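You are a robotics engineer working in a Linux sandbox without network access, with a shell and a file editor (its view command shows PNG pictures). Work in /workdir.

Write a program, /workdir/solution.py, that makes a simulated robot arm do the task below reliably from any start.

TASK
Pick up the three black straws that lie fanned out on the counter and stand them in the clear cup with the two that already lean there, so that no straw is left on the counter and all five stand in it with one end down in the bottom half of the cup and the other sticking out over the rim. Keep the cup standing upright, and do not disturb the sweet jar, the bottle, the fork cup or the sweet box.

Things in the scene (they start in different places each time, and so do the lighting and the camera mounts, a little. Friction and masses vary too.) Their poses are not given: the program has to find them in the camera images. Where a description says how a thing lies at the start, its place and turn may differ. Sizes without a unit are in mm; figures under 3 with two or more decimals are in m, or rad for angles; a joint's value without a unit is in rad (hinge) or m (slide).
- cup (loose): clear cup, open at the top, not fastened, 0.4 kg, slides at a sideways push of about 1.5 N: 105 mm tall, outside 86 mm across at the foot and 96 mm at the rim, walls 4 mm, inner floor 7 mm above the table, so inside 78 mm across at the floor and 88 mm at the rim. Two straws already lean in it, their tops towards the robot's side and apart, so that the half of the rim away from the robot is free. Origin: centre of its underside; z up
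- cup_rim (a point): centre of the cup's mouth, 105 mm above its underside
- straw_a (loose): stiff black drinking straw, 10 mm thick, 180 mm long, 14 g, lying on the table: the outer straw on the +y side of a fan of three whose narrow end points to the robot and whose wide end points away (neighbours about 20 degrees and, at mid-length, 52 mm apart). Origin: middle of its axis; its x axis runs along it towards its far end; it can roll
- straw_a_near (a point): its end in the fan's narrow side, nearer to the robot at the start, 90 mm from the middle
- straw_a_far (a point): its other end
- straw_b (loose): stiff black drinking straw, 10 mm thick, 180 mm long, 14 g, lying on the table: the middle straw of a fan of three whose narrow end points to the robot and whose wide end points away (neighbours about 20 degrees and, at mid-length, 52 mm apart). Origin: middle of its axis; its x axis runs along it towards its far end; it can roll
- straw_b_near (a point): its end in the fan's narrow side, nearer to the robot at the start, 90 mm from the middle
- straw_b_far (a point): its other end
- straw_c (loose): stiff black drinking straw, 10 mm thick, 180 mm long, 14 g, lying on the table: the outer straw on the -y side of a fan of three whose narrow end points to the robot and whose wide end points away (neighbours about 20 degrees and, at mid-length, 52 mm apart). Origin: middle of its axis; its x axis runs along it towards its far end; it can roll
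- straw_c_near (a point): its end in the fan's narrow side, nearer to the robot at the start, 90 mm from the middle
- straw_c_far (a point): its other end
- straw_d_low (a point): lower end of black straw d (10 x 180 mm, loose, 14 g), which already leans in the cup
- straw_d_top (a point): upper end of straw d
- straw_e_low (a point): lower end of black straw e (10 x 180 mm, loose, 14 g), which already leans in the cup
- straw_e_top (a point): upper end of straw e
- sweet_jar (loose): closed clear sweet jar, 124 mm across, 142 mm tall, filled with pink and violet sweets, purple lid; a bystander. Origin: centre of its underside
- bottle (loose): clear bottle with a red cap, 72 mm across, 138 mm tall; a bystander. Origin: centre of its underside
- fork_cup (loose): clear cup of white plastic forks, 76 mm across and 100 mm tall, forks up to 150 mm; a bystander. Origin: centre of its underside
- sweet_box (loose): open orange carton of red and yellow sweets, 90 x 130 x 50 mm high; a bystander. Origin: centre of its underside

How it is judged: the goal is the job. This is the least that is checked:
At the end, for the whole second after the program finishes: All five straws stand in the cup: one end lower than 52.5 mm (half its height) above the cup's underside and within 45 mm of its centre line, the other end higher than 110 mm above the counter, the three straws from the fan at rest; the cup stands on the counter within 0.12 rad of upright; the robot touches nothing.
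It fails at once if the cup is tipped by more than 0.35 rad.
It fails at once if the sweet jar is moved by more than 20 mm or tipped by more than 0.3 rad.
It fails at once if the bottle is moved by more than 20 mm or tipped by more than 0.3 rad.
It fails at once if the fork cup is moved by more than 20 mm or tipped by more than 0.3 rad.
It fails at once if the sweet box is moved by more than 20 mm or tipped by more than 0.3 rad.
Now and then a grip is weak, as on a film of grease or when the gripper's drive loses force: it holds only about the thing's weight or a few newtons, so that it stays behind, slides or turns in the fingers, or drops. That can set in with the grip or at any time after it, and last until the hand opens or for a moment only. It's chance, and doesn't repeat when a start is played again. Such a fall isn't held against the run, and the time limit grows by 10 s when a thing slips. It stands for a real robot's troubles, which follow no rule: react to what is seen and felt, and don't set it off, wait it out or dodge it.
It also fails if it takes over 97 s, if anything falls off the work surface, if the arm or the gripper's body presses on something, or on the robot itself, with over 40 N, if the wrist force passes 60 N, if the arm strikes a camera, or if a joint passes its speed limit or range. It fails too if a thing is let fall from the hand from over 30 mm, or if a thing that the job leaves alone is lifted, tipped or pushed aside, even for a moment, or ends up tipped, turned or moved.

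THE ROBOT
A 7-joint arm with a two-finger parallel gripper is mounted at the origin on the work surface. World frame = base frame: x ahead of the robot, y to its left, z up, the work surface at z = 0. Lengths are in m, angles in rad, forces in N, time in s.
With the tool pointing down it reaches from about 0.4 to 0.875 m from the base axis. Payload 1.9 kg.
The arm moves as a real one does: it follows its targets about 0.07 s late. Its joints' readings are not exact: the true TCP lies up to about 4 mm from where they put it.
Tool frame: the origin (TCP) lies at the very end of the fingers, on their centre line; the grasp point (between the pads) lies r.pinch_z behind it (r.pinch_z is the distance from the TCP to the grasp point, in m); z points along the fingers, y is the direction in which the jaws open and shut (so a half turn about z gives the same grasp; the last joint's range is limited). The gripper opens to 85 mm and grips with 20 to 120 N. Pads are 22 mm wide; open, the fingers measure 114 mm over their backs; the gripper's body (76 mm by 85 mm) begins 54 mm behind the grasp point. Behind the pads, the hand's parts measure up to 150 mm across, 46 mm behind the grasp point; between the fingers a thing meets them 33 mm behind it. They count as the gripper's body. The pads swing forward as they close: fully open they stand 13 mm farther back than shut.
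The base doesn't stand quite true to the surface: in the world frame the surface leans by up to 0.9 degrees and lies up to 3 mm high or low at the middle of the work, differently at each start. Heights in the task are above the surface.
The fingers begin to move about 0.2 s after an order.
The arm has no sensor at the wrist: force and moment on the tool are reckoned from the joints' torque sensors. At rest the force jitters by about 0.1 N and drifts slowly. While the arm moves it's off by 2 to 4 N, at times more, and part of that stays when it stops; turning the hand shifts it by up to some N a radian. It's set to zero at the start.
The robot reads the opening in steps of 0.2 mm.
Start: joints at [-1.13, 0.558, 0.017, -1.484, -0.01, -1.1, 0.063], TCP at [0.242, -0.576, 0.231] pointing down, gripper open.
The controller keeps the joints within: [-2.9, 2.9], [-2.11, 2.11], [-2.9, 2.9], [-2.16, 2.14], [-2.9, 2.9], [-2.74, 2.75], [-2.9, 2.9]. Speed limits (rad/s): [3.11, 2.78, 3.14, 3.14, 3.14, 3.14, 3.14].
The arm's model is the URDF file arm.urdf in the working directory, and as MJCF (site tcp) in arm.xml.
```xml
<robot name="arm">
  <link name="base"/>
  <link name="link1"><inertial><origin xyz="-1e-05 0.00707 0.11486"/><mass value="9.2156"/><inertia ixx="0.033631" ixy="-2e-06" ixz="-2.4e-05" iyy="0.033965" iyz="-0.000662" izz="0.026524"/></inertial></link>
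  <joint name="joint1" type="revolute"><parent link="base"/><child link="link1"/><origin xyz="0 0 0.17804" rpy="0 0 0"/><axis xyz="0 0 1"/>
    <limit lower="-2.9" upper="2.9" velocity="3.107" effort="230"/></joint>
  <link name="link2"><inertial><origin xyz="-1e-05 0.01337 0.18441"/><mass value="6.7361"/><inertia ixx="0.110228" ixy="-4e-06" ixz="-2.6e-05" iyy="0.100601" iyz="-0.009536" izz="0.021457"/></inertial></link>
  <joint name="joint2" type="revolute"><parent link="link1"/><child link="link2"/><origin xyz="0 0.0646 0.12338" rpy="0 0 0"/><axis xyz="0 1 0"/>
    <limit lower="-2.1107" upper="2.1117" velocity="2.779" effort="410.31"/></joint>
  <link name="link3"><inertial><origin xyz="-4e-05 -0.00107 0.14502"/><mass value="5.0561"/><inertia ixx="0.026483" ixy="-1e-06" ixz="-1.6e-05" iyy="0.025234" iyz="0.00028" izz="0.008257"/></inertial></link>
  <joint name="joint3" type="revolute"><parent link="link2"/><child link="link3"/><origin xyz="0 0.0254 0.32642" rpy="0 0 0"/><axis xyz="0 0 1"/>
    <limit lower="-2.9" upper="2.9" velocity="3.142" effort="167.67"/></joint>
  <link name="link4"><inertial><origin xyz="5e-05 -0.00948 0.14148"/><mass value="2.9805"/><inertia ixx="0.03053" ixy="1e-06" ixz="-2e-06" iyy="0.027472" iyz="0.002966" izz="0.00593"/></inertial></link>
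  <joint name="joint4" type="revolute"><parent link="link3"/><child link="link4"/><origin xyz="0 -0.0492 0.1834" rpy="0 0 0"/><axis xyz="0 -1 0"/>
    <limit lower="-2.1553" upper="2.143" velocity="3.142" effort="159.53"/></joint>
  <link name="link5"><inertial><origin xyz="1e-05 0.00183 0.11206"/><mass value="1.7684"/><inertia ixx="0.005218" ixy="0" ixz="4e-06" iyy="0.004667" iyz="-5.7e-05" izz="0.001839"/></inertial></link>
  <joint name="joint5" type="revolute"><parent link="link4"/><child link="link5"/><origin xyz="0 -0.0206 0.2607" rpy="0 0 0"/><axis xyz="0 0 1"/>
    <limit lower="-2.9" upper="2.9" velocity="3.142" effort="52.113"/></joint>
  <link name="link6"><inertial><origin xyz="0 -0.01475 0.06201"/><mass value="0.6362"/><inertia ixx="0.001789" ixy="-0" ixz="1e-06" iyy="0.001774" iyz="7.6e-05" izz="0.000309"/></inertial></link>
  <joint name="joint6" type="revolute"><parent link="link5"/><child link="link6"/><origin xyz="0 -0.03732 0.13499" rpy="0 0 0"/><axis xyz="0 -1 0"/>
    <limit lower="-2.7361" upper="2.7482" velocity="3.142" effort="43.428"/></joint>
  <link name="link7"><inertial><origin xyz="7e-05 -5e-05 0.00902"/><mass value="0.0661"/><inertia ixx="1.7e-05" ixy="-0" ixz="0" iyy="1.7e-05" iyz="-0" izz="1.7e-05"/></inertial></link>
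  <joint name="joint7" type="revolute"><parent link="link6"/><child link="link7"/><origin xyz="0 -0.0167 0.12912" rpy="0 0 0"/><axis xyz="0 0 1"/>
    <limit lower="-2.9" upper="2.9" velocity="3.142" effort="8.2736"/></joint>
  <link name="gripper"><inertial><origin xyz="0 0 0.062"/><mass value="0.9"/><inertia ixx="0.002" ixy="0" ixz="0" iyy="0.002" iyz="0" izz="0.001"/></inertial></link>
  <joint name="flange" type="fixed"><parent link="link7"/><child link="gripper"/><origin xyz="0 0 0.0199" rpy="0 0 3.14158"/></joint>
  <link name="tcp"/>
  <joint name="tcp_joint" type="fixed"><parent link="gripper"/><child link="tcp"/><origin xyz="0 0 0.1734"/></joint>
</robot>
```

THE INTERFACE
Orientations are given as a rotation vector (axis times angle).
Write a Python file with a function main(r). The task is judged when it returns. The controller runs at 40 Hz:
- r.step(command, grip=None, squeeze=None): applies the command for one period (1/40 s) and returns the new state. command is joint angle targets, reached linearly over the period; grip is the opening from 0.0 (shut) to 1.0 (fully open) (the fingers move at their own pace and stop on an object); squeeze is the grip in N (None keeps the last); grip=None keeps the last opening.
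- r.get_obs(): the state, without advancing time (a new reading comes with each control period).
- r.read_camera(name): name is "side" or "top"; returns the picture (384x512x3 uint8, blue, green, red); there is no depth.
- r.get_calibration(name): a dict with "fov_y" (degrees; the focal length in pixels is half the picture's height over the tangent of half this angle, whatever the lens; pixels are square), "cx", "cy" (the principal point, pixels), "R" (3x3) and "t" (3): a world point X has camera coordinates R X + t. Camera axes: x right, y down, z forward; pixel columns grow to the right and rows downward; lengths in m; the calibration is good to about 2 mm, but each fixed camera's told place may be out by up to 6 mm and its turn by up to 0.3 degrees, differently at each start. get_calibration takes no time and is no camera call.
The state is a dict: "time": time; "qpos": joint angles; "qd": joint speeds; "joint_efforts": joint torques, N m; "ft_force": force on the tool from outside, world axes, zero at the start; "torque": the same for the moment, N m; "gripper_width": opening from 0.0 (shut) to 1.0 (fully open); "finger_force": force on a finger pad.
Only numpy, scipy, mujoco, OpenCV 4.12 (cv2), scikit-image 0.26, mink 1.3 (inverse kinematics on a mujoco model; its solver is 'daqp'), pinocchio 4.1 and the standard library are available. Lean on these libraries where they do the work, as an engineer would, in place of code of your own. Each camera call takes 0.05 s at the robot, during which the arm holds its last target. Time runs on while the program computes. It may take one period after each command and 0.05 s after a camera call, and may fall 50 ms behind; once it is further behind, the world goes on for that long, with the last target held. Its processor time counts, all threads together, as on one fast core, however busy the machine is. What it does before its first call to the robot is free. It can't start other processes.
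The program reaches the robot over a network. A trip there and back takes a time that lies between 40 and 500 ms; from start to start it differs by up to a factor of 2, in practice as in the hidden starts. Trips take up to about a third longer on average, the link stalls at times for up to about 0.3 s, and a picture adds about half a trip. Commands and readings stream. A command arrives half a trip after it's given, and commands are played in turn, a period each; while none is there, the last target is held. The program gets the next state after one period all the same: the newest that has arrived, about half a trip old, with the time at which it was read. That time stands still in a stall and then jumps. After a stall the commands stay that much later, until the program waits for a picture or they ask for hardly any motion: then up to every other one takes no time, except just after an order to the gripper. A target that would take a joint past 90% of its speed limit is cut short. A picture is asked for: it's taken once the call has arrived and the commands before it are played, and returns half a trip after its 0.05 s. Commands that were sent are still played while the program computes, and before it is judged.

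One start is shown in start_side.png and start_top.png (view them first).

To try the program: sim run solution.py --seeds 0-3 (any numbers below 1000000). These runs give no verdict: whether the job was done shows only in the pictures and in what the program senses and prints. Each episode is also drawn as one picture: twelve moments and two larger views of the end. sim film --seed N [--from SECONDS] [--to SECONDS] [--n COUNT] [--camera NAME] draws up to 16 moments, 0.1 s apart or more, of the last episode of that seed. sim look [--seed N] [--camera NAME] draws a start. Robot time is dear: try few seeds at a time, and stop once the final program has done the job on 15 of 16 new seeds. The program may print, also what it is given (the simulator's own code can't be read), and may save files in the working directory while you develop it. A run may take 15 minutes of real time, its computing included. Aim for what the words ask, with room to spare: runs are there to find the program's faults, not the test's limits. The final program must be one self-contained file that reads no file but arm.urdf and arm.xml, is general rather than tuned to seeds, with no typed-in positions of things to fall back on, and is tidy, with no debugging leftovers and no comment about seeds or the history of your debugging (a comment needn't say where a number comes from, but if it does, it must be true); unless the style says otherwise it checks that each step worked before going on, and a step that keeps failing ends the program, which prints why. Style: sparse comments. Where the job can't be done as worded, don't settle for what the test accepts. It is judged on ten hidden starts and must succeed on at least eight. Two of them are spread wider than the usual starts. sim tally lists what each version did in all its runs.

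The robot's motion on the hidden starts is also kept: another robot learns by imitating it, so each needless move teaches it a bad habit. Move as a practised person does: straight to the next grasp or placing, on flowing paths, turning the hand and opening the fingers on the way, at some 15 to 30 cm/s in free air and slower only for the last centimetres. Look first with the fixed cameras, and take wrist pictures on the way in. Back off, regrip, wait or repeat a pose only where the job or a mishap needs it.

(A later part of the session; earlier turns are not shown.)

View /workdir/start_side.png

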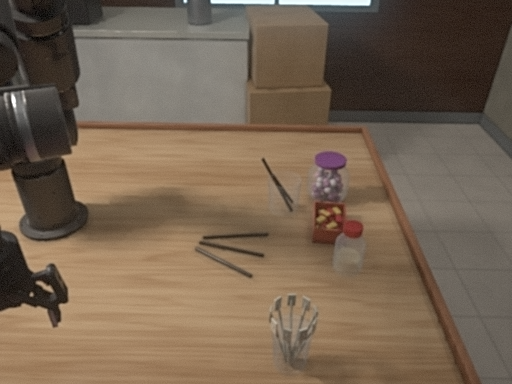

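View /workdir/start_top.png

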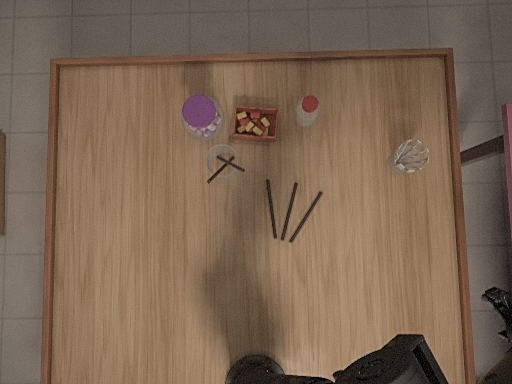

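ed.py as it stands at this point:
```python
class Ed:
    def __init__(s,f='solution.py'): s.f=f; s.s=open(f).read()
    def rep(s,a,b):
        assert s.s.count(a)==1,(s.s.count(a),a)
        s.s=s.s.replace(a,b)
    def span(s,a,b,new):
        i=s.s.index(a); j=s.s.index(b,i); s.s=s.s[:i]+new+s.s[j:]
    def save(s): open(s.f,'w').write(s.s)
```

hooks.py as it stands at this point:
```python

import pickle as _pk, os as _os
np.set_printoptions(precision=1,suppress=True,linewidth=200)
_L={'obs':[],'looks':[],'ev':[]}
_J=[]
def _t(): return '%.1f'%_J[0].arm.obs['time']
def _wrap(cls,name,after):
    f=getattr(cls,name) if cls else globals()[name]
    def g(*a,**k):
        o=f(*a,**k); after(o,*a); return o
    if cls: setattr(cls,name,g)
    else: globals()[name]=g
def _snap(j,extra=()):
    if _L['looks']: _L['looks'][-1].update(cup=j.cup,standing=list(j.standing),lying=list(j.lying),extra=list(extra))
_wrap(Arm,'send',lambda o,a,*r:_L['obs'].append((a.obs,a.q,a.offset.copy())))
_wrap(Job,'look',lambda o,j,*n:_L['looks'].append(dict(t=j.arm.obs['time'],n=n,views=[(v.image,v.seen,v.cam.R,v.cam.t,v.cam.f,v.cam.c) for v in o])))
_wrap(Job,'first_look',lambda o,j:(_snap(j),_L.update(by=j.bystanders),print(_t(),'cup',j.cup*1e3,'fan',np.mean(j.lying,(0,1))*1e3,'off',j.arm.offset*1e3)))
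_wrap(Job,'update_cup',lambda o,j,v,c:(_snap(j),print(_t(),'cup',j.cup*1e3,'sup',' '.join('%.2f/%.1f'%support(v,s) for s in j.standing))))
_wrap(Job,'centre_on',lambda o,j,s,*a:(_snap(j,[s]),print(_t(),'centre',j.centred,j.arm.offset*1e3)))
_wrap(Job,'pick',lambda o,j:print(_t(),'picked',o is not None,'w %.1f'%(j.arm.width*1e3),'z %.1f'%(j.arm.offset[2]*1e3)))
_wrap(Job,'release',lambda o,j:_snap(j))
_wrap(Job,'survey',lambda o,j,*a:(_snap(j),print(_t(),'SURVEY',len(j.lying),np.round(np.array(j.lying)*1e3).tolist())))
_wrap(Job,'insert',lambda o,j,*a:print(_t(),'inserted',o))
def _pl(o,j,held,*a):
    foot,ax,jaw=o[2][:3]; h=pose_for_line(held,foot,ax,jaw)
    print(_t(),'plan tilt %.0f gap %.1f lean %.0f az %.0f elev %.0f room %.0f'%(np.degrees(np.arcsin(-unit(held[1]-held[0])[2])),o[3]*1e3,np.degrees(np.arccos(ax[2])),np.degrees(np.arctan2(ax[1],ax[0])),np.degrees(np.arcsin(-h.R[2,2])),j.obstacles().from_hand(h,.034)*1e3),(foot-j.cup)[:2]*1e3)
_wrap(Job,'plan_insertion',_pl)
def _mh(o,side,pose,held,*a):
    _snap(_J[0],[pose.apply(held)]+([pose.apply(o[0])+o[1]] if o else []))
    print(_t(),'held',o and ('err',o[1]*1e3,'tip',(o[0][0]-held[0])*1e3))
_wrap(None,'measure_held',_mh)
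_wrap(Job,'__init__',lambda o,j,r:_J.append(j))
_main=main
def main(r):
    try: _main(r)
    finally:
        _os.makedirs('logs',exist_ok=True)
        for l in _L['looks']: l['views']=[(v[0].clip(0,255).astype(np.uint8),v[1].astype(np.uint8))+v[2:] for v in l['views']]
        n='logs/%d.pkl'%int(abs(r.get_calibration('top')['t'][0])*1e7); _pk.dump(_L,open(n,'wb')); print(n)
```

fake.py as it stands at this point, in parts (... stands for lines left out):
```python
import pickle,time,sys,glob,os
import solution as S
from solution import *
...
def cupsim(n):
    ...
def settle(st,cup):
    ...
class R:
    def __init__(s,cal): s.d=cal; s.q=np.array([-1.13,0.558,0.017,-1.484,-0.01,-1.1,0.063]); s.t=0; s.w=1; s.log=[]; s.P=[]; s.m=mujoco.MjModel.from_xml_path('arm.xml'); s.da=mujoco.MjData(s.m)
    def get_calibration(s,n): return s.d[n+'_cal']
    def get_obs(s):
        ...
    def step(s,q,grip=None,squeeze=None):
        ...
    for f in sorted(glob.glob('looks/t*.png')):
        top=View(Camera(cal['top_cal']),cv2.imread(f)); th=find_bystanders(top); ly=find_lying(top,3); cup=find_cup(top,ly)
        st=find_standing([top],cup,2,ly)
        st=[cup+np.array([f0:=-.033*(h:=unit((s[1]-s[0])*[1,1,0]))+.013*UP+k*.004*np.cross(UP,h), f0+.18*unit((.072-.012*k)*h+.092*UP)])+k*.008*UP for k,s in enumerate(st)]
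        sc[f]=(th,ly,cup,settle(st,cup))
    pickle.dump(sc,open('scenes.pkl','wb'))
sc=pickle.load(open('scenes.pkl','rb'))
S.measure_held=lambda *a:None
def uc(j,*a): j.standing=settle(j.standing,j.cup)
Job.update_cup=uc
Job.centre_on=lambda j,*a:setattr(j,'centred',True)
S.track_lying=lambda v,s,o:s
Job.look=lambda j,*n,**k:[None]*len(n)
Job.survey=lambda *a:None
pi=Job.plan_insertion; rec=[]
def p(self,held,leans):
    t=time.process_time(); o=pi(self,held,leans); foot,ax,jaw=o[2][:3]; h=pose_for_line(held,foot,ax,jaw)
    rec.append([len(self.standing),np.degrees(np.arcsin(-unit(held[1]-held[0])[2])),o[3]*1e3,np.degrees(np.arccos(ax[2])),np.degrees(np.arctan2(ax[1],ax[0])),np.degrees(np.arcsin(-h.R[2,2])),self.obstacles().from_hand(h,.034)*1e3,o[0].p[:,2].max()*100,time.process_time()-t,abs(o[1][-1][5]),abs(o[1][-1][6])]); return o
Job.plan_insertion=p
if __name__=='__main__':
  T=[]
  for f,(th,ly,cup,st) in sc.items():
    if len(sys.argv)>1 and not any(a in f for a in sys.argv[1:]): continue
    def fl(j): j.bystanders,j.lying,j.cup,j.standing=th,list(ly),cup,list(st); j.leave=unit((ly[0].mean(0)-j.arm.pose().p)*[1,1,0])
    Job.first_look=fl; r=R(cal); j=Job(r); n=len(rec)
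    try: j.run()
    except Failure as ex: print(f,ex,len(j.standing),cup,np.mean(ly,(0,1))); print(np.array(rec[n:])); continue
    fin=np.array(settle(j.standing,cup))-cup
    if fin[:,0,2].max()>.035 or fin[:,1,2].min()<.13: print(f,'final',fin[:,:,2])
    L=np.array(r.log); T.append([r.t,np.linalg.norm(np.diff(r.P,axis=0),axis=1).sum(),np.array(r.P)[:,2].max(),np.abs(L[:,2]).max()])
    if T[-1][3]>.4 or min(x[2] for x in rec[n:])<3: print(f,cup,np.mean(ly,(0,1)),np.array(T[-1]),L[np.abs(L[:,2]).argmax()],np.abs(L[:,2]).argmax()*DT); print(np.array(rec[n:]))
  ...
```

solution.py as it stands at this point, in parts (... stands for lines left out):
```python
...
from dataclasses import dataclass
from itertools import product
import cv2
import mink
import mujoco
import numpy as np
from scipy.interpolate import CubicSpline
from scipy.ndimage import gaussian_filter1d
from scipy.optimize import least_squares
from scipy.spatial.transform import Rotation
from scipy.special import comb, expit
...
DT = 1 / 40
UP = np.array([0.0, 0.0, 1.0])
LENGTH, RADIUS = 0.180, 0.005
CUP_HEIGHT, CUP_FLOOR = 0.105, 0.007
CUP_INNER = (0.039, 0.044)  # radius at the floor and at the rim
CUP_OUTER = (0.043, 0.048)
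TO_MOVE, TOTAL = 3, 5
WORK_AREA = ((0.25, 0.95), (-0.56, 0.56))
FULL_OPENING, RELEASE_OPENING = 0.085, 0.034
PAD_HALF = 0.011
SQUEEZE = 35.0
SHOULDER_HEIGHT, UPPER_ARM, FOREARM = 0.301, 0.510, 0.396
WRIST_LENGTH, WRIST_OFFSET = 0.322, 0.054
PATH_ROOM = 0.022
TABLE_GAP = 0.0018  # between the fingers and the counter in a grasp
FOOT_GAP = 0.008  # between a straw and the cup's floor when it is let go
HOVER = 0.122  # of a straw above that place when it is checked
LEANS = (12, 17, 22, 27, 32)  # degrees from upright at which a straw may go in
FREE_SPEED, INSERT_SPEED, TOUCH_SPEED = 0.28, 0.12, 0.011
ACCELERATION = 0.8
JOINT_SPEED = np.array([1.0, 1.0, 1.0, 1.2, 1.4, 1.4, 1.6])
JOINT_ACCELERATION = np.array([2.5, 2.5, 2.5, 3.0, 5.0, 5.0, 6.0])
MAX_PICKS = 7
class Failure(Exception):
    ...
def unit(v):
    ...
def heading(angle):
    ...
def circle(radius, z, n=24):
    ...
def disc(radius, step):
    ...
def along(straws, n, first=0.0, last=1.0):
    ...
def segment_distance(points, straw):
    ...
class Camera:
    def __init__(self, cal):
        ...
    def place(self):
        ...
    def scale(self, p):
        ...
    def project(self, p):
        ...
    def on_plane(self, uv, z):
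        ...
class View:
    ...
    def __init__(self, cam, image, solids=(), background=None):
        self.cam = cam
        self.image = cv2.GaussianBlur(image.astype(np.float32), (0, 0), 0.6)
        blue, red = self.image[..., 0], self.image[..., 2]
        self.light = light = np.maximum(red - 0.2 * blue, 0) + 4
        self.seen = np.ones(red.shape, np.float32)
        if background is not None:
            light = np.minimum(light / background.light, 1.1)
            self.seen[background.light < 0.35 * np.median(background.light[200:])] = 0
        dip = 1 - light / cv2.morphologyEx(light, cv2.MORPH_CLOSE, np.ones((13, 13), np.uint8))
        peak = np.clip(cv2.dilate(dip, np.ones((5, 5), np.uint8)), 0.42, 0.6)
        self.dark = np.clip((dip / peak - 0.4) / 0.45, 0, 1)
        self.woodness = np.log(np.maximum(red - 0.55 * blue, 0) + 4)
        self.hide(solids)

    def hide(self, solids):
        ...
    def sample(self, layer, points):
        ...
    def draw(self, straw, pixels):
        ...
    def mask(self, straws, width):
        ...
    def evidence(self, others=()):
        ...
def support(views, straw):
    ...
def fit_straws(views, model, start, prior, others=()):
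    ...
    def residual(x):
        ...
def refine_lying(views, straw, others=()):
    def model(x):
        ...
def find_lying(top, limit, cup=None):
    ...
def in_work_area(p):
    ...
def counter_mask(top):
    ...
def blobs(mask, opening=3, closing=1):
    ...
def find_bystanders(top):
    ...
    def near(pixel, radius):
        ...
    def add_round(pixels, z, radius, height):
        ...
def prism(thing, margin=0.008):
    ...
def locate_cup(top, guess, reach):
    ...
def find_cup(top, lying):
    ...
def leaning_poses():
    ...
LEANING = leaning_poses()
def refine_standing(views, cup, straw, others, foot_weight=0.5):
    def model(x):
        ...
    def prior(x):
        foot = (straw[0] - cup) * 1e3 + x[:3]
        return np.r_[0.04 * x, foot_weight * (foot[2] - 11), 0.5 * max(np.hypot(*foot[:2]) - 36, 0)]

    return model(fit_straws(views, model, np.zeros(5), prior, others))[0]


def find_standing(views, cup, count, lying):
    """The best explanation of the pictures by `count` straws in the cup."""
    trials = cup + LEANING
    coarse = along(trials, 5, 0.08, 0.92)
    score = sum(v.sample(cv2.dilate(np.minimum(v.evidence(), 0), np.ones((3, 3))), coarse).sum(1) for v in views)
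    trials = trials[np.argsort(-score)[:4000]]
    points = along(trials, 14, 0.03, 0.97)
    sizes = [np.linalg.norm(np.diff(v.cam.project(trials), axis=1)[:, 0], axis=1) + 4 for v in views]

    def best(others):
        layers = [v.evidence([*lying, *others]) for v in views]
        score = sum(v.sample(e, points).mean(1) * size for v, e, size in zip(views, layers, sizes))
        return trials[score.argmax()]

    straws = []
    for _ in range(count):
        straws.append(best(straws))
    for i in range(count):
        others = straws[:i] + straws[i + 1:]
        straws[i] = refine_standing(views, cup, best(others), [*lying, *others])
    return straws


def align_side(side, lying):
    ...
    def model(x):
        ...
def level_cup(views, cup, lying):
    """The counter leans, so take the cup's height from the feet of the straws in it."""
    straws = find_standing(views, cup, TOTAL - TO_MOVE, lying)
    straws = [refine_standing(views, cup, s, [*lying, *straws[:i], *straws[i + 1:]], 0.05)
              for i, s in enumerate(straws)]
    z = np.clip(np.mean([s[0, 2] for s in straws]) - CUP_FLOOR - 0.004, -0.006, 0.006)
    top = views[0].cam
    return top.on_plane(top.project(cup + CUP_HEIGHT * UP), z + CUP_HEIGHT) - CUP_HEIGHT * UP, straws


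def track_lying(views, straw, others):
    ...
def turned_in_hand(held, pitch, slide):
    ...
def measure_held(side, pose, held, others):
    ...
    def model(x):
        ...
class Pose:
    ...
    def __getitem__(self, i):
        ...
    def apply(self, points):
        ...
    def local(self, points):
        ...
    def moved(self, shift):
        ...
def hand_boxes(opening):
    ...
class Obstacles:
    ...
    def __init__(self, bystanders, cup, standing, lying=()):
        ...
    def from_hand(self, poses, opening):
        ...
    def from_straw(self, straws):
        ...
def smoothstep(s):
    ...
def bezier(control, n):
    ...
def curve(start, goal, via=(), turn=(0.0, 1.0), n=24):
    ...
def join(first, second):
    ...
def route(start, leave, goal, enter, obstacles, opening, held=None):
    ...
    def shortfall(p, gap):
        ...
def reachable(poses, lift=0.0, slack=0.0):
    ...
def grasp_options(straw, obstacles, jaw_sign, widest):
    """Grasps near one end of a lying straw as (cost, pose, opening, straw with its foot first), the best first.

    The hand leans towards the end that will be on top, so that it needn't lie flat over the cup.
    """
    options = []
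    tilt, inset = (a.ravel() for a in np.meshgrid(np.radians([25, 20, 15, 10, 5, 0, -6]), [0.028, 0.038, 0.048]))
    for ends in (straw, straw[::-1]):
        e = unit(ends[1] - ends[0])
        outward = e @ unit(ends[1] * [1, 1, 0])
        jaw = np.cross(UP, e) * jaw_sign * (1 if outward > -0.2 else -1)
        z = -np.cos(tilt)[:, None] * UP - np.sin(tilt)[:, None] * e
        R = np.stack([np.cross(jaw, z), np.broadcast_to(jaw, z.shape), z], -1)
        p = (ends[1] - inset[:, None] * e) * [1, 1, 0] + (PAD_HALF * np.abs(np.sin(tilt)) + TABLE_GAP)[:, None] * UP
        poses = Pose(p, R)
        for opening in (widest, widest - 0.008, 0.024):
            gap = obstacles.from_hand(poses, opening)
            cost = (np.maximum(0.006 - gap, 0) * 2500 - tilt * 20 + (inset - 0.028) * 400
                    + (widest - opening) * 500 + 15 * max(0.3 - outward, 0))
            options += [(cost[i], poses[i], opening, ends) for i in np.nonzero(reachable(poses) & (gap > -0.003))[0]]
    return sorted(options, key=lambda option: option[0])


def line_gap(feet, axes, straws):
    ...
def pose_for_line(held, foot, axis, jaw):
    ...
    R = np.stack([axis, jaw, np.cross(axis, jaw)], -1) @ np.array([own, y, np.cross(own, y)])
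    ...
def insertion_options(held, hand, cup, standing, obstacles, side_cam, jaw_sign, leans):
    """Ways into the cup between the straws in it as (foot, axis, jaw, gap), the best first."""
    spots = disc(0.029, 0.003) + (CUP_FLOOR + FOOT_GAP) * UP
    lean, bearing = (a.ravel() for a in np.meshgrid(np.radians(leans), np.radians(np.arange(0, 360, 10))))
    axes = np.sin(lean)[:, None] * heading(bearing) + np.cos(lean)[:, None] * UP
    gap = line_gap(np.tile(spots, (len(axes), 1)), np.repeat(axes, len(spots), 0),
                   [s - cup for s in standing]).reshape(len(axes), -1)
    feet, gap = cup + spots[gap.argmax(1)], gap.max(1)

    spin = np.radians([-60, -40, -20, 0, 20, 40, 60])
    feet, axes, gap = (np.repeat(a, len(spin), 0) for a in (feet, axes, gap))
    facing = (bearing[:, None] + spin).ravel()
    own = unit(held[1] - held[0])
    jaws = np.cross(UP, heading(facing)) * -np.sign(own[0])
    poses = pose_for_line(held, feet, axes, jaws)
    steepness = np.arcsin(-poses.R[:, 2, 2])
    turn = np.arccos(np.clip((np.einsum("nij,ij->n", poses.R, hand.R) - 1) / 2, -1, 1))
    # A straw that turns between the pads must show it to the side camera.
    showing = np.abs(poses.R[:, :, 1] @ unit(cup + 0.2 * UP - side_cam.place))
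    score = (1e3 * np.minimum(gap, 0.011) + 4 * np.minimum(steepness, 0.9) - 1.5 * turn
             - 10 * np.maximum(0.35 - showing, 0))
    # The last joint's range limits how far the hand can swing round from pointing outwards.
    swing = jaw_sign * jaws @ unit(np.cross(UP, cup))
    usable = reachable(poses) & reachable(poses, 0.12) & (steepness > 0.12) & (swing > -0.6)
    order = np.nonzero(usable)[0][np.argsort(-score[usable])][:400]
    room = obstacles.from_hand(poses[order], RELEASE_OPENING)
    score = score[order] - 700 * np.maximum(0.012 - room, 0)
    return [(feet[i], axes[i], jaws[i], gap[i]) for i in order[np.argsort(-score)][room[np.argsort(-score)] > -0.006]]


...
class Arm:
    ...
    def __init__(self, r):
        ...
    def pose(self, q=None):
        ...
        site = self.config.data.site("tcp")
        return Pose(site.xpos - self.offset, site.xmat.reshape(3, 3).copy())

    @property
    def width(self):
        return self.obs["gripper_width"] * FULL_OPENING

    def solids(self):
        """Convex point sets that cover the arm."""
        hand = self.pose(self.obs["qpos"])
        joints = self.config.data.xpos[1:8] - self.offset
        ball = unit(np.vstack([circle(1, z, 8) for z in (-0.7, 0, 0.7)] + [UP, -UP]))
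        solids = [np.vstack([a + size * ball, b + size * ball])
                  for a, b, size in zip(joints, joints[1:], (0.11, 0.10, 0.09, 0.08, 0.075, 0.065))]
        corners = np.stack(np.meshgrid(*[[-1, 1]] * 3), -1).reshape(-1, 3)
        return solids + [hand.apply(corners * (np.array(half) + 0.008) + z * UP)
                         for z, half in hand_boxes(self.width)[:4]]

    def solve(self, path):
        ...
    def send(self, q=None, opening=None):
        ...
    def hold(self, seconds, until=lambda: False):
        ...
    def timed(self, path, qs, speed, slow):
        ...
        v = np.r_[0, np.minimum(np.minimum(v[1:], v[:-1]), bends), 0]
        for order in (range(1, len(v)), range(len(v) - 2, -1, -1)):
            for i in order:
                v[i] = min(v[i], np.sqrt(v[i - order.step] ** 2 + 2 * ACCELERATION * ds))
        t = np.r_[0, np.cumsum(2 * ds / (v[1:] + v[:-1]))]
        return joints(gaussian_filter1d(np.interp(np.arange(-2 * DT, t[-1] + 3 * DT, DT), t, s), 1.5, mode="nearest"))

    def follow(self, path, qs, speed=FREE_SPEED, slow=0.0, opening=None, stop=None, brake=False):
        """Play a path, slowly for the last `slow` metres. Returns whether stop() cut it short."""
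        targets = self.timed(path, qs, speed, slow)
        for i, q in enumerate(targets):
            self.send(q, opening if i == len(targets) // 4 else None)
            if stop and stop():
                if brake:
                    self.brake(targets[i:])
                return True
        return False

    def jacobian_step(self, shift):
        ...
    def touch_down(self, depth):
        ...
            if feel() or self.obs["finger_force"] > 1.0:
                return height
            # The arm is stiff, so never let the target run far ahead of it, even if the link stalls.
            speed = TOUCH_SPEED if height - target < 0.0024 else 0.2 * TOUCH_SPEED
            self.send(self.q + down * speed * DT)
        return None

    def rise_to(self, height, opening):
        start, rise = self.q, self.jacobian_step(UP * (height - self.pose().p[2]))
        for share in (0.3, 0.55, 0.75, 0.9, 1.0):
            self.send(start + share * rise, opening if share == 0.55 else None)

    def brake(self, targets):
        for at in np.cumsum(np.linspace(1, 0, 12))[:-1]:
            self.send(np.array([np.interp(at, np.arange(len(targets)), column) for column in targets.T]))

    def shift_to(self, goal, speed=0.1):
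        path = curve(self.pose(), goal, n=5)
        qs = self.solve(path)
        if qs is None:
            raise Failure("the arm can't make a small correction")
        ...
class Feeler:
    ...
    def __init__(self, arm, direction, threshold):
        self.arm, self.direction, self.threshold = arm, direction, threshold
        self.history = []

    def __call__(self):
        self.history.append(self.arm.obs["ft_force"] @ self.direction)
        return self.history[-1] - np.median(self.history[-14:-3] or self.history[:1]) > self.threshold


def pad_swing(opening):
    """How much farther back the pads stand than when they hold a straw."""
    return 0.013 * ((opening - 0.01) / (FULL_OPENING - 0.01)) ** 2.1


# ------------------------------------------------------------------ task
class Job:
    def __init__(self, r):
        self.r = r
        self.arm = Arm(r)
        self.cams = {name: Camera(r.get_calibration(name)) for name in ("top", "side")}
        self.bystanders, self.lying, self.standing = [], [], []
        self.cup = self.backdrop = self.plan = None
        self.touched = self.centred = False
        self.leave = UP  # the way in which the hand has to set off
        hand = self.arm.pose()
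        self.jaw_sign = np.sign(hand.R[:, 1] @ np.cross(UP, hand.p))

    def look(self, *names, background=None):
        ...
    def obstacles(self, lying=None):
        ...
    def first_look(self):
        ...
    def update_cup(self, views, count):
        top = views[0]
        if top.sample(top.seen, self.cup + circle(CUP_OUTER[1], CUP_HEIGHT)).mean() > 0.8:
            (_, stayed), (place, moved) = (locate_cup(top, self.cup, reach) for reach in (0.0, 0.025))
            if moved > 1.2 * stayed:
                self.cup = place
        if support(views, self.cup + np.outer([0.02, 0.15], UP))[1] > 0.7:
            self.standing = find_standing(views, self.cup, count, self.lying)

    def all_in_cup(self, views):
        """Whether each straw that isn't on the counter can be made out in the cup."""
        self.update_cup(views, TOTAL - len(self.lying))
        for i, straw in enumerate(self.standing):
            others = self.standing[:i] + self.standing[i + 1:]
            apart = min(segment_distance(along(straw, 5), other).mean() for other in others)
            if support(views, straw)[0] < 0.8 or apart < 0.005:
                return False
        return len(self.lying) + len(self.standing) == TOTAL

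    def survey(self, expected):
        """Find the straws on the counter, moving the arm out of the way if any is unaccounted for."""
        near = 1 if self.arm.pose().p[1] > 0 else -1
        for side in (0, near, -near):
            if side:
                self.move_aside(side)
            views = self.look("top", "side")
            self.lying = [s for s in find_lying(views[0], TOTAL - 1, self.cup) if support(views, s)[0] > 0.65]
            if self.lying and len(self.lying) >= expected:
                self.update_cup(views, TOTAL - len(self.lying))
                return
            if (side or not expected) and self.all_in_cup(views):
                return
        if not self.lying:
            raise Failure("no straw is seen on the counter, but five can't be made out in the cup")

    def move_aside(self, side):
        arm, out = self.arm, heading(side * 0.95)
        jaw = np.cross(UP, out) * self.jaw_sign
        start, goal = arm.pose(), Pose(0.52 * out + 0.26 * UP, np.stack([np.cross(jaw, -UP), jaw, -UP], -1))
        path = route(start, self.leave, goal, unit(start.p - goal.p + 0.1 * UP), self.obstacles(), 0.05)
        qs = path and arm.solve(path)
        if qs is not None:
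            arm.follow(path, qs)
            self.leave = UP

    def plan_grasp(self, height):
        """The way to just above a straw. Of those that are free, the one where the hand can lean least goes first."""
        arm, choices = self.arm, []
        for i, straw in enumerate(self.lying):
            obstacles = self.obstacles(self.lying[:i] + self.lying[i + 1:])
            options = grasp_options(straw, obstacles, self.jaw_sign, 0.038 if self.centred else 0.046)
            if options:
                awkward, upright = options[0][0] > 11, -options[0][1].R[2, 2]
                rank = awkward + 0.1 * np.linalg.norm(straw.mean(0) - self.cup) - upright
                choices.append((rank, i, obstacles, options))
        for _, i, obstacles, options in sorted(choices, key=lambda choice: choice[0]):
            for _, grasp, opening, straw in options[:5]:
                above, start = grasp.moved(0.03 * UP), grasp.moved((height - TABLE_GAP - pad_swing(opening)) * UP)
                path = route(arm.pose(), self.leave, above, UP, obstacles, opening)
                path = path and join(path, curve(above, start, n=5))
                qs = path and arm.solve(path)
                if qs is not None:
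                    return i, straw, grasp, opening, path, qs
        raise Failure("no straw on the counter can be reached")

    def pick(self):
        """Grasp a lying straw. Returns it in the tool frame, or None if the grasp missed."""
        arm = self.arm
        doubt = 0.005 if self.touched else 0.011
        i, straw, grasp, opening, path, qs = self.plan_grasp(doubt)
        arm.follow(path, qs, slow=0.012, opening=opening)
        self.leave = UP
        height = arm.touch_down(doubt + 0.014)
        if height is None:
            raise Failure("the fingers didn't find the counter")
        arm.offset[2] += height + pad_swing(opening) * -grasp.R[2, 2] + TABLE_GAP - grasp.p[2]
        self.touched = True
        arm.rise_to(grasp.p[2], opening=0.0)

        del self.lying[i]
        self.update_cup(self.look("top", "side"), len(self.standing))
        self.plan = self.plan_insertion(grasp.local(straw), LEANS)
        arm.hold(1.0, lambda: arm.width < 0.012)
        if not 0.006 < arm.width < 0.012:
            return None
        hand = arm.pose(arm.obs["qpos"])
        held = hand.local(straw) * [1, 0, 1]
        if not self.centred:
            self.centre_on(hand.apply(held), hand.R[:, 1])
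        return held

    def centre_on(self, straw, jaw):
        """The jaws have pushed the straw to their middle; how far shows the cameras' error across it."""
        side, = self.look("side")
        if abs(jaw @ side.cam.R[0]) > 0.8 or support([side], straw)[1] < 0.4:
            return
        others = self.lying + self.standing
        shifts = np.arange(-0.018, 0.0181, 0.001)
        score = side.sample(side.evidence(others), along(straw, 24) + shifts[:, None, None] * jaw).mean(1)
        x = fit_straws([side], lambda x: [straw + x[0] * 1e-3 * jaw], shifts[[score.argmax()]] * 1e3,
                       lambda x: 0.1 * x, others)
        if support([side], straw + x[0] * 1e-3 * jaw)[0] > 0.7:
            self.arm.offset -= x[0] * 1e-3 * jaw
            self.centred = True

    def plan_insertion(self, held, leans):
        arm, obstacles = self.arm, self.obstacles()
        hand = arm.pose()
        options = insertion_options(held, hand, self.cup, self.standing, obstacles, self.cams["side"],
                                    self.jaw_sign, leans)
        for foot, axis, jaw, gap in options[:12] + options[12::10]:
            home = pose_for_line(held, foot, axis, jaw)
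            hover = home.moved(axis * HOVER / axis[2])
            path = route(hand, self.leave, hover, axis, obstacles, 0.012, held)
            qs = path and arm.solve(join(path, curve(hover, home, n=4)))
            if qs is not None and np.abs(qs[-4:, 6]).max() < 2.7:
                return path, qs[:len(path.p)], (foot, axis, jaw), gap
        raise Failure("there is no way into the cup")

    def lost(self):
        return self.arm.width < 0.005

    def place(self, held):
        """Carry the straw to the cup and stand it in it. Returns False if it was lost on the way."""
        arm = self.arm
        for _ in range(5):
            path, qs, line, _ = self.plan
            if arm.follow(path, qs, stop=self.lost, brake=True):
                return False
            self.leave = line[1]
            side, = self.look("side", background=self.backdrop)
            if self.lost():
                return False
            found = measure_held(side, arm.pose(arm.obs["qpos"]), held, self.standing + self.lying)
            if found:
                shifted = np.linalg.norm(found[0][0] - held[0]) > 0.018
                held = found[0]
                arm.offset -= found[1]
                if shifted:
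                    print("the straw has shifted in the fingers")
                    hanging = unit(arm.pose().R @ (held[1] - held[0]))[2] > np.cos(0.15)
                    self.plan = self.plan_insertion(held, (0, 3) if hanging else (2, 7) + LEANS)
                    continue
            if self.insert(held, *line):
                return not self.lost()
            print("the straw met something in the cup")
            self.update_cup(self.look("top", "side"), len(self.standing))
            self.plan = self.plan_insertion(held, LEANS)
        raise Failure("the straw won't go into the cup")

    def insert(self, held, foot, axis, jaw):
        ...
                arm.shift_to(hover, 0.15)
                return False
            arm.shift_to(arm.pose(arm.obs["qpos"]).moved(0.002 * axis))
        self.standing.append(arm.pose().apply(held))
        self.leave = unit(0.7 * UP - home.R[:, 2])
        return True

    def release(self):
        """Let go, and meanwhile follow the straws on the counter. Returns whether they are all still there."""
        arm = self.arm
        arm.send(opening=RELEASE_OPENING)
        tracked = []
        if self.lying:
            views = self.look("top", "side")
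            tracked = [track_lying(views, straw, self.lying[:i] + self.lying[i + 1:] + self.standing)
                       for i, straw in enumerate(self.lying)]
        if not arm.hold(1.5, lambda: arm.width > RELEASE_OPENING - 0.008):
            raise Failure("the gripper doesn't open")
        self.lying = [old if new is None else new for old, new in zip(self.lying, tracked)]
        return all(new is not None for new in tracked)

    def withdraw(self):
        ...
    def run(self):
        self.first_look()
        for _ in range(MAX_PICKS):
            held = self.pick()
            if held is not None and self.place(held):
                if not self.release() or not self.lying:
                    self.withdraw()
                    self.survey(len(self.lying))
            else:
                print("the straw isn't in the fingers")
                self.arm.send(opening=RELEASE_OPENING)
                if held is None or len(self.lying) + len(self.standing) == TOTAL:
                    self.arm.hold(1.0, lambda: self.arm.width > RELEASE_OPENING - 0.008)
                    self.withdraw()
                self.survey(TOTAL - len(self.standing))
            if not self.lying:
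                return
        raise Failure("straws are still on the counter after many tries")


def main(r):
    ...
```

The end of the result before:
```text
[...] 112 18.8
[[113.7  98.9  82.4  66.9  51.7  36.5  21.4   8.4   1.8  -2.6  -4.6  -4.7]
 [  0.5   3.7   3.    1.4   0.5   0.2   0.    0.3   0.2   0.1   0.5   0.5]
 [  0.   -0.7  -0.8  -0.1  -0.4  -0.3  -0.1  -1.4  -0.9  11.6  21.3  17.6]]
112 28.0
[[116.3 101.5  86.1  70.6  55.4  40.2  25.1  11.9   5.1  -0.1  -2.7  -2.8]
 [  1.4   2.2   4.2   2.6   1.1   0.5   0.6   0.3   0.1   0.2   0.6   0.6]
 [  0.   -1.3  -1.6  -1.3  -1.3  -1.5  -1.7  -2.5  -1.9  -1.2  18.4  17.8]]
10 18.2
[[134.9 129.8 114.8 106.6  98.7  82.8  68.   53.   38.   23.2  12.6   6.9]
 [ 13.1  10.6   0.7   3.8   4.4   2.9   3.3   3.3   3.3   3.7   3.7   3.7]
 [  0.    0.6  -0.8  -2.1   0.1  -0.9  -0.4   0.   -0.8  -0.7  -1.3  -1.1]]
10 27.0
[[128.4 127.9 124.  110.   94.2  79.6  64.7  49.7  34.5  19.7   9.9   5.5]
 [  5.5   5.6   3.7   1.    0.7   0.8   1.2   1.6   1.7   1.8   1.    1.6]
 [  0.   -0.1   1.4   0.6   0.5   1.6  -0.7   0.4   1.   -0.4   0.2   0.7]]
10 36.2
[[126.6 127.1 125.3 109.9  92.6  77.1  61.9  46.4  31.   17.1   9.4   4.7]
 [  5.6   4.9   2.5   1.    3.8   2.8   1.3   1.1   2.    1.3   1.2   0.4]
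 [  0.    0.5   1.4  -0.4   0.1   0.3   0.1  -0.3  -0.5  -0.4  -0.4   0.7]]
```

```bash
cd /workdir; export OMP_NUM_THREADS=1 OPENBLAS_NUM_THREADS=1; python3 - <<'E'
from ed import Ed
e=Ed()
e.rep("FOOT_GAP = 0.008","FOOT_GAP = 0.011")
e.rep("HOVER = 0.122","HOVER = 0.120")
e.rep("np.clip(np.mean([s[0, 2] for s in straws]) - CUP_FLOOR - 0.004, -0.006, 0.006)","np.clip(0.7 * (np.mean([s[0, 2] for s in straws]) - CUP_FLOOR - 0.004), -0.005, 0.005)")
e.rep("            self.seen[background.light < 0.35 * np.median(background.light[200:])] = 0\n",
"            self.seen[(background.light < 0.35 * np.median(background.light)) | (background.dark > 0.6)] = 0\n")
e.rep("[0.028, 0.038, 0.048]","[0.021, 0.028, 0.038, 0.048]")
e.rep("(inset - 0.028) * 400","np.abs(inset - 0.028) * 450")
# earlier poses as a prior
e.rep('''def find_standing(views, cup, count, lying):
    """The best explanation of the pictures by `count` straws in the cup."""''','''def find_standing(views, cup, count, lying, before=()):
    """The best explanation of the pictures by `count` straws in the cup, which tend to stay as they were."""''')
e.rep("    trials = trials[np.argsort(-score)[:4000]]\n","""    trials = np.vstack([trials[np.argsort(-score)[:4000]], np.reshape(before, (-1, 2, 3))])
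    moved = np.min([np.full(len(trials), 0.02)] + [np.linalg.norm(trials - s, axis=2).mean(1) for s in before], 0)
""")
e.rep("        return trials[score.argmax()]\n\n    straws = []","        return trials[np.argmax(score - 250 * moved)]\n\n    straws = []")
e.rep("find_standing(views, self.cup, count, self.lying)","find_standing(views, self.cup, count, self.lying, self.standing)")
e.span("    def rise_to","    def brake",'''    def rise_to(self, height, opening):
        start, up = self.q, self.jacobian_step(UP)
        rise = height - self.pose().p[2]
        # Joint friction leaves the arm short of a small step unless the target overshoots it.
        for i, share in enumerate((0.3, 0.6, 0.85, 1.0, 1.0, 1.0)):
            self.send(start + up * share * (rise + 0.002), opening if i == 3 else None)
        self.send(start + up * rise)

''')
e.span("def pad_swing","def pad_swing",'''class GripWatch:
    """Tells when the straw has gone, or when a grip that was firm has given way."""

    def __init__(self, arm):
        self.arm, self.firm = arm, False

    def __call__(self):
        force = self.arm.obs["finger_force"]
        self.firm |= force > 0.8 * SQUEEZE
        return self.arm.empty or (self.firm and force < 0.4 * SQUEEZE)


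''')
e.rep('''    def solids(self):''','''    @property
    def empty(self):
        return self.width < RADIUS

    def solids(self):''')
e.rep("        self.cup = self.backdrop = self.plan = None\n        self.touched = self.centred = False\n","        self.cup = self.backdrop = None\n        self.touched = None  # where the height of the counter was last felt\n        self.centred = False\n")
e.span("    def all_in_cup","    def move_aside",'''    def all_in_cup(self, views, distinct):
        """Whether the straws that aren't on the counter show in the cup, if need be each on its own."""
        self.update_cup(views, TOTAL - len(self.lying))
        for i, straw in enumerate(self.standing):
            others = self.standing[:i] + self.standing[i + 1:]
            apart = min((segment_distance(along(straw, 5), other).mean() for other in others), default=1)
            if support(views, straw)[0] < 0.75 or (distinct and apart < 0.005):
                return False
        return len(self.lying) + len(self.standing) == TOTAL

    def look_for_lying(self):
        """Find the straws on the counter once they have stopped rolling."""
        for _ in range(8):
            views = self.look("top", "side")
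            self.lying = [s for s in find_lying(views[0], TOTAL - 1, self.cup) if support(views, s)[0] > 0.65]
            again = self.lying and self.look("top")
            if all(support(again, s)[0] > 0.85 * support(views[:1], s)[0] for s in self.lying):
                break
        return views

    def survey(self, expected):
        """Find the straws on the counter, moving the arm out of the way if any is unaccounted for."""
        near = 1 if self.arm.pose().p[1] > 0 else -1
        self.touched = None
        for side in (0, near, -near):
            if side:
                self.move_aside(side)
            views = self.look_for_lying()
            if self.lying and len(self.lying) >= expected:
                self.update_cup(views, TOTAL - len(self.lying))
                return
            if (side or not expected) and self.all_in_cup(views, distinct=expected > 0):
                return
        if not self.lying:
            raise Failure("no straw is seen on the counter, but five can't be made out in the cup")

''')
e.rep("def plan_grasp(self, height):","def plan_grasp(self):")
e.rep("                above, start = grasp.moved(0.03 * UP), grasp.moved((height - TABLE_GAP - pad_swing(opening)) * UP)\n",
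"""                doubt = 0.012 if self.touched is None else 0.004 + 0.016 * np.linalg.norm(grasp.p - self.touched)
                above, start = grasp.moved(0.03 * UP), grasp.moved((doubt - TABLE_GAP - pad_swing(opening)) * UP)
""")
e.span("    def pick(self)","    def centre_on",'''    def pick(self):
        """Grasp a lying straw. Returns it in the tool frame and the plan for it, or None if the grasp missed."""
        arm = self.arm
        i, straw, grasp, opening, path, qs = self.plan_grasp()
        arm.follow(path, qs, slow=0.012, opening=opening)
        self.leave = UP
        height = arm.touch_down(0.026)
        if height is None:
            raise Failure("the fingers didn't find the counter")
        arm.offset[2] += height + pad_swing(opening) * -grasp.R[2, 2] + TABLE_GAP - grasp.p[2]
        arm.rise_to(grasp.p[2], opening=0.0)

        del self.lying[i]
        self.update_cup(self.look("top", "side"), len(self.standing))
        plan = self.plan_insertion(grasp.local(straw), LEANS)
        if not arm.hold(1.0, lambda: arm.width < 2.4 * RADIUS) or arm.empty:
            arm.offset[2] = 0.0  # what the fingers felt may have been a straw
            return None
        self.touched = grasp.p
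        hand = arm.pose(arm.obs["qpos"])
        held = hand.local(straw) * [1, 0, 1]
        if not self.centred:
            self.centre_on(hand.apply(held), hand.R[:, 1])
        return held, plan

''')
e.rep("return path, qs[:len(path.p)], (foot, axis, jaw), gap","return path, qs[:len(path.p)], (foot, axis, jaw)")
e.rep("for foot, axis, jaw, gap in options","for foot, axis, jaw in options")
e.rep("as (foot, axis, jaw, gap), the best","as (foot, axis, jaw), the best")
e.span("    score = score[order] - 700","\n\n# -----","""    order, room = order[room > -0.006], room[room > -0.006]
    order = order[np.argsort(700 * np.maximum(0.012 - room, 0) - score[order])]
    return list(zip(feet[order], axes[order], jaws[order]))
""")
e.span("    def lost(self)","    def release",'''    def check_held(self, held, side):
        """The straw in the tool frame as the side view shows it, and whether it has shifted."""
        arm = self.arm
        found = measure_held(side, arm.pose(arm.obs["qpos"]), held, self.standing + self.lying)
        if found is None:
            return held, False
        arm.offset -= found[1]
        shifted = np.linalg.norm(found[0][0] - held[0]) > 0.018
        if shifted:
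            print("the straw has shifted in the fingers")
        return found[0], shifted

    def place(self, held, plan):
        """Carry the straw to the cup and stand it in it. Returns False if it was lost on the way."""
        arm, leans = self.arm, LEANS
        for _ in range(8):
            path, qs, line = plan
            stopped = arm.follow(path, qs, stop=GripWatch(arm), brake=0.3)
            self.leave = UP
            side, = self.look("side", background=self.backdrop)
            if arm.empty:
                return False
            held, shifted = self.check_held(held, side)
            if not stopped and not shifted:
                held, standing = self.insert(held, line, side)
                if standing or arm.empty:
                    return not arm.empty
                self.update_cup(self.look("top", "side"), len(self.standing))
            elif shifted and not stopped:
                # Lean it no more than it leans now, or it may turn again.
                lean = np.degrees(np.arccos(unit(arm.pose().R @ (held[1] - held[0]))[2]))
                leans = [a for a in (0, 3, 7) + LEANS if a < lean + 4]
            plan = self.plan_insertion(held, leans)
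        raise Failure("the straw won't go into the cup")

    def insert(self, held, line, hover_view):
        """Slide the straw down the line, or else back out. Returns it in the tool frame, and whether it is in."""
        arm = self.arm
        axis, home = line[1], pose_for_line(held, *line)
        hover = home.moved(axis * HOVER / axis[2])
        entry = hover.moved(-0.02 * axis)
        path = join(curve(arm.pose(), entry, [hover.p - 0.008 * axis], n=5), curve(entry, home, n=7))
        qs = arm.solve(path)
        if qs is None:
            return held, False
        feel, watch = Feeler(arm, axis, 5.0), GripWatch(arm)
        arm.follow(path, qs, INSERT_SPEED, 0.015, stop=lambda: feel() or watch())
        if feel.touched:
            arm.shift_to(arm.pose(arm.obs["qpos"]).moved(0.003 * axis))
        side, = self.look("side", background=self.backdrop)
        hand = arm.pose(arm.obs["qpos"])
        self.leave = unit(0.7 * UP - hand.R[:, 2])
        if arm.empty:
            return held, False

        # Go by what is new since the straw hung over the cup.
        side.seen[hover_view.dark > 0.5] = 0
        dark, seen = support([side], hand.apply(held))
        if seen > 0.25 and dark < 0.5:
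            held = self.check_held(held, side)[0]
        straw = hand.apply(held)
        foot = straw[0] - self.cup
        if foot[2] < 0.036 and np.hypot(*foot[:2]) < CUP_OUTER[0]:
            self.standing.append(straw)
            return held, True
        print("the straw hasn't reached the bottom of the cup")
        out = unit(straw[1] - straw[0])
        if foot[2] < CUP_HEIGHT + 0.015:
            arm.shift_to(arm.pose().moved(out * (CUP_HEIGHT + 0.025 - foot[2]) / max(out[2], 0.7)), 0.15)
        self.leave = UP
        return held, False

''')
e.rep("stop=None, brake=False):","stop=None, brake=0.0):")
e.rep("                if brake:\n                    self.brake(targets[i:])\n","                self.brake(targets[i:], brake)\n")
e.rep("    def brake(self, targets):\n        for at in np.cumsum(np.linspace(1, 0, 12))[:-1]:","    def brake(self, targets, seconds):\n        for at in np.cumsum(np.linspace(1, 0, round(seconds / DT)))[:-1]:")
e.rep("        self.history = []\n","        self.history, self.touched = [], False\n")
e.rep("        return self.history[-1] - np.median(self.history[-14:-3] or self.history[:1]) > self.threshold\n","        self.touched = self.history[-1] - np.median(self.history[-14:-3] or self.history[:1]) > self.threshold\n        return self.touched\n")
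e.span("            held = self.pick()","            if not self.lying:\n                return\n        raise",'''            grasped = self.pick()
            if grasped and self.place(*grasped):
                if not self.release() or not self.lying:
                    self.withdraw()
                    self.survey(len(self.lying))
            else:
                print("the straw isn't in the fingers")
                self.let_go()
                if not grasped or self.arm.pose().p[2] < 0.22 and self.leave[2] < 1:
                    self.withdraw()
                self.survey(TOTAL - len(self.standing))
''')
e.rep('''        if not arm.hold(1.5, lambda: arm.width > RELEASE_OPENING - 0.008):
            raise Failure("the gripper doesn't open")
''','''        self.let_go()
''')
e.rep('''    def release(self):''','''    def let_go(self):
        self.arm.send(opening=RELEASE_OPENING)
        if not self.arm.hold(1.5, lambda: self.arm.width > RELEASE_OPENING - 0.008):
            raise Failure("the gripper doesn't open")

    def release(self):''')
e.rep("        arm = self.arm\n        arm.send(opening=RELEASE_OPENING)\n        tracked","        self.arm.send(opening=RELEASE_OPENING)\n        tracked")
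e.save()
h=Ed('hooks.py')
h.rep("o[3]*1e3","line_gap((foot-j.cup)[None],ax[None],[s-j.cup for s in j.standing])[0]*1e3")
h.rep("print(_t(),'inserted',o))","(_snap(j,[j.arm.pose(j.arm.obs['qpos']).apply(o[0])]),print(_t(),'inserted',o[1],'sup %.2f/%.2f'%_S[-1])))")
h.rep("def _pl(","_S=[]\n_wrap(None,'support',lambda o,*a:_S.append(o))\ndef _pl(")
h.rep("    if _L['looks']: _L['looks'][-1].update(","    if _L['looks'] and 'extra' not in _L['looks'][-1]: _L['looks'][-1].update(")
h.save()
f=Ed('fake.py')
f.rep("o[3]*1e3","line_gap((foot-self.cup)[None],ax[None],[s-self.cup for s in self.standing])[0]*1e3")
f.rep("Job.look=lambda j,*n,**k:[None]*len(n)","import types\nJob.look=lambda j,*n,**k:[types.SimpleNamespace(seen=np.zeros(1),dark=np.zeros(1))]*len(n)")
f.rep("S.measure_held=","sc0=S.support; S.support=lambda *a:(1,1)\nS.measure_held=")
f.rep("  for f,(th,ly,cup,st) in sc.items():\n","""  if os.environ.get('WIDE'):
    rng=np.random.default_rng(int(os.environ['WIDE'])); new={}
    for f,(th,ly,cup,st) in sc.items():
      while 1:
        c=np.mean(ly,(0,1)); Q=Rotation.from_rotvec(UP*rng.uniform(-.35,.35)).as_matrix(); d=rng.uniform(-.06,.06,3)*[1,1,0]; l2=[(s-c)@Q.T+c+d for s in ly]
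        c2=cup+rng.uniform(-.06,.06,3)*[1,1,0]; Q=Rotation.from_rotvec(UP*rng.uniform(-.35,.35)).as_matrix(); s2=[(s-cup)@Q.T+c2 for s in st]
        B=np.vstack([o for o,h in th]); P=along(np.array(l2),12).reshape(-1,3)
        if np.linalg.norm(P[:,None]-B,axis=2).min()>.035 and np.linalg.norm(B-c2,axis=1).min()>.075 and np.linalg.norm(P-c2,axis=1).min()>.085: break
      new[f]=(th,l2,c2,s2)
    sc=new
  for f,(th,ly,cup,st) in sc.items():
""")
f.rep("min(x[2] for x in rec[n:])<3","min(x[2] for x in rec[n:])<1")
f.save()
E
(WIDE=1 python3 fake.py > f1.txt 2>&1 &  WIDE=2 python3 fake.py > f2.txt 2>&1 & python3 fake.py > f0.txt 2>&1; wait); cat f0.txt f1.txt f2.txt
```

```text
looks/t112.png [ 0.49 -0.11  0.  ] [0.58 0.17 0.  ] [27.42  3.96  0.29  0.04] [ 0.47  0.82 -0.04 -1.62 -0.14 -0.57  0.25] 22.325000000000003
[[  2.    -0.    11.27  17.   -20.     8.69  12.13  29.19   0.08   1.45   2.35]
 [  3.    -6.     4.69  27.   -20.     8.77   8.22  28.13   0.07   1.41   2.2 ]
 [  4.    -6.    -0.07  27.   -30.     8.77   4.06  28.13   0.41   1.54   2.27]]
n tilt gap lean az elev room zmax cpu q6 q7
[[   2.     -6.      8.99   12.   -120.      8.69   10.56   28.26    0.06    0.56    1.53]
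 [   2.      0.      9.49   12.    -49.     11.3    12.16   28.72    0.06    0.72    1.78]
 [   2.     15.     10.88   17.      0.     30.61   19.84   29.29    0.07    1.15    2.12]
 [   2.     25.     11.35   22.     30.     41.89   29.8    29.77    0.1     1.53    2.35]
 [   2.     25.     11.65   22.     50.     42.     32.58   31.36    0.62    2.06    2.49]]
[[   3.     -6.      3.03   12.   -140.      8.69    8.22   27.26    0.07    0.57    1.23]
 [   3.      0.5     4.82   12.   -110.     16.35   11.96   28.24    0.08    0.85    1.45]
 [   3.     25.      8.82   12.      0.     36.22   16.29   29.56    0.09    1.4     2.28]
 [   3.     25.     10.31   27.    140.     44.55   22.5    29.86    0.14    1.76    2.5 ]
 [   3.     25.     10.62   32.    160.     50.17   25.72   31.89    0.22    2.08    2.57]]
[[   4.     -6.     -0.07   12.   -140.      8.77   -4.15   25.76    0.08    0.55    0.52]
 [   4.     15.      4.47   12.   -130.     30.86   11.58   28.25    0.09    0.76    1.37]
 [   4.     25.      5.93   22.     10.     37.     15.28   29.28    0.1     1.21    2.02]
 [   4.     25.      8.72   27.     90.     50.17   20.95   30.21    0.2     1.64    2.52]
 [   4.     25.      9.81   32.    150.     52.     26.2    36.64    0.58    1.77    2.56]]
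[[23.32  3.18  0.29  0.02]
 [24.58  3.29  0.29  0.03]
 [25.49  3.83  0.3   0.03]
 [26.86  4.2   0.31  0.04]
 [27.7   4.47  0.37  0.04]]
looks/t110.png [0.55 0.08 0.  ] [ 0.62 -0.13  0.  ] [26.32  3.32  0.29  0.04] [ 0.    0.6   0.04 -1.78 -0.45 -0.54  0.46] 18.95
[[  2.    -6.     9.81  22.   -30.    11.37  11.99  28.92   0.07   1.5    2.35]
 [  3.    -0.     4.93  22.   -10.    11.42  12.78  29.26   0.08   1.55   2.22]
 [  4.    -6.    -1.88  27.     0.     8.77  16.37  28.34   0.09   1.46   2.22]]
looks/t133.png no straw on the counter can be reached 4 [ 0.6  -0.07  0.  ] [0.5  0.07 0.  ]
[[ 2.   15.   11.22 17.   30.   32.   13.69 29.45  0.07  0.77  2.09]
 [ 3.   20.    6.97 22.    0.   40.59 14.38 29.01  0.09  0.62  1.55]]
n tilt gap lean az elev room zmax cpu q6 q7
[[  2.    -6.     5.95  12.   -70.     8.69   6.67  27.8    0.06   0.69   1.56]
 [  2.     0.5    9.47  12.   -40.    11.58  12.63  28.92   0.06   0.78   1.78]
 [  2.    15.    10.99  17.     0.    32.    19.6   29.29   0.07   1.13   2.09]
 [  2.    25.    11.22  22.    49.    40.87  29.57  29.76   0.15   1.5    2.35]
 [  2.    25.    11.57  27.    90.    42.    38.16  31.25   0.57   1.96   2.45]]
[[   3.      0.      3.68   12.   -170.     11.42    2.32   27.38    0.07    0.6     1.22]
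 [   3.      5.5     5.18   12.   -110.     19.32   12.31   28.18    0.07    0.76    1.55]
 [   3.     25.      8.67   12.     -5.     36.22   15.22   29.62    0.08    1.33    2.27]
 [   3.     25.     10.46   27.    130.     45.03   21.     30.65    0.14    1.74    2.53]
 [   3.     25.     10.57   32.    160.     50.17   22.31   31.89    0.72    1.95    2.57]]
[[   4.     -6.     -1.88   12.   -160.      8.77   -0.97   28.22    0.08    0.67    0.4 ]
 [   4.     15.      4.36   12.   -130.     30.95   11.61   28.25    0.09    0.76    1.35]
 [   4.     25.      6.03   22.      0.     37.     16.09   29.24    0.09    1.09    1.93]
 [   4.     25.      8.92   27.     80.     50.17   21.76   30.21    0.17    1.62    2.47]
 [   4.     25.     10.57   27.    160.     50.17   31.08   34.87    0.96    1.93    2.6 ]]
[[23.35  3.16  0.29  0.02]
 [24.5   3.32  0.3   0.03]
 [25.67  3.82  0.3   0.03]
 [26.52  4.24  0.32  0.04]
 [27.25  4.57  0.35  0.04]]
looks/t8.png [ 0.57 -0.05  0.  ] [0.57 0.14 0.  ] [27.2   3.26  0.29  0.04] [ 0.13  0.57 -0.04 -1.82  0.16 -0.6   0.07] 11.450000000000001
[[ 2.   -0.    9.26 22.   50.   11.42 17.02 28.7   0.07  2.12  1.84]
 [ 3.   -6.    1.1  32.   40.   24.51  1.55 27.38  0.18  1.2   2.05]
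 [ 4.   -0.   -1.23 27.   80.   27.   -5.17 28.87  0.74  1.4   2.33]]
n tilt gap lean az elev room zmax cpu q6 q7
[[   2.      0.      8.9    12.   -120.     11.3     9.23   28.58    0.06    0.55    1.53]
 [   2.      5.      9.83   12.    -50.     18.12   13.7    28.75    0.06    0.75    1.74]
 [   2.     20.     11.09   17.      0.     32.     19.23   29.29    0.08    1.07    2.08]
 [   2.     25.     11.44   21.5    40.     40.87   28.83   29.81    0.19    1.47    2.4 ]
 [   2.     25.     11.99   22.    120.     42.     33.68   30.09    0.57    2.12    2.56]]
[[   3.     -6.      1.1    12.   -170.     10.06    1.55   27.38    0.07    0.61    1.33]
 [   3.     10.      6.31   12.    -95.     26.9    12.46   28.21    0.08    0.87    1.64]
 [   3.     25.      8.47   12.     40.     36.22   16.77   29.63    0.1     1.3     2.29]
 [   3.     25.     10.56   27.    150.     40.82   21.27   29.79    0.2     1.77    2.52]
 [   3.     25.     11.32   32.    160.     50.17   25.67   31.73    0.5     1.91    2.58]]
[[   4.      0.     -1.23   12.   -150.     14.29   -5.17   28.04    0.08    0.67    0.95]
 [   4.     20.      4.18   12.   -100.     32.2    12.24   28.24    0.09    0.75    1.4 ]
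 [   4.     25.      5.84   22.      0.     36.89   16.04   29.17    0.1     1.15    1.93]
 [   4.     25.      8.98   27.     80.     50.17   20.81   30.18    0.24    1.61    2.44]
 [   4.     25.      9.81   32.    130.     52.     28.46   33.8     0.82    1.78    2.59]]
[[23.55  3.12  0.29  0.02]
 [24.54  3.3   0.3   0.03]
 [25.75  3.83  0.3   0.03]
 [27.03  4.22  0.3   0.04]
 [28.2   4.43  0.34  0.04]]
```

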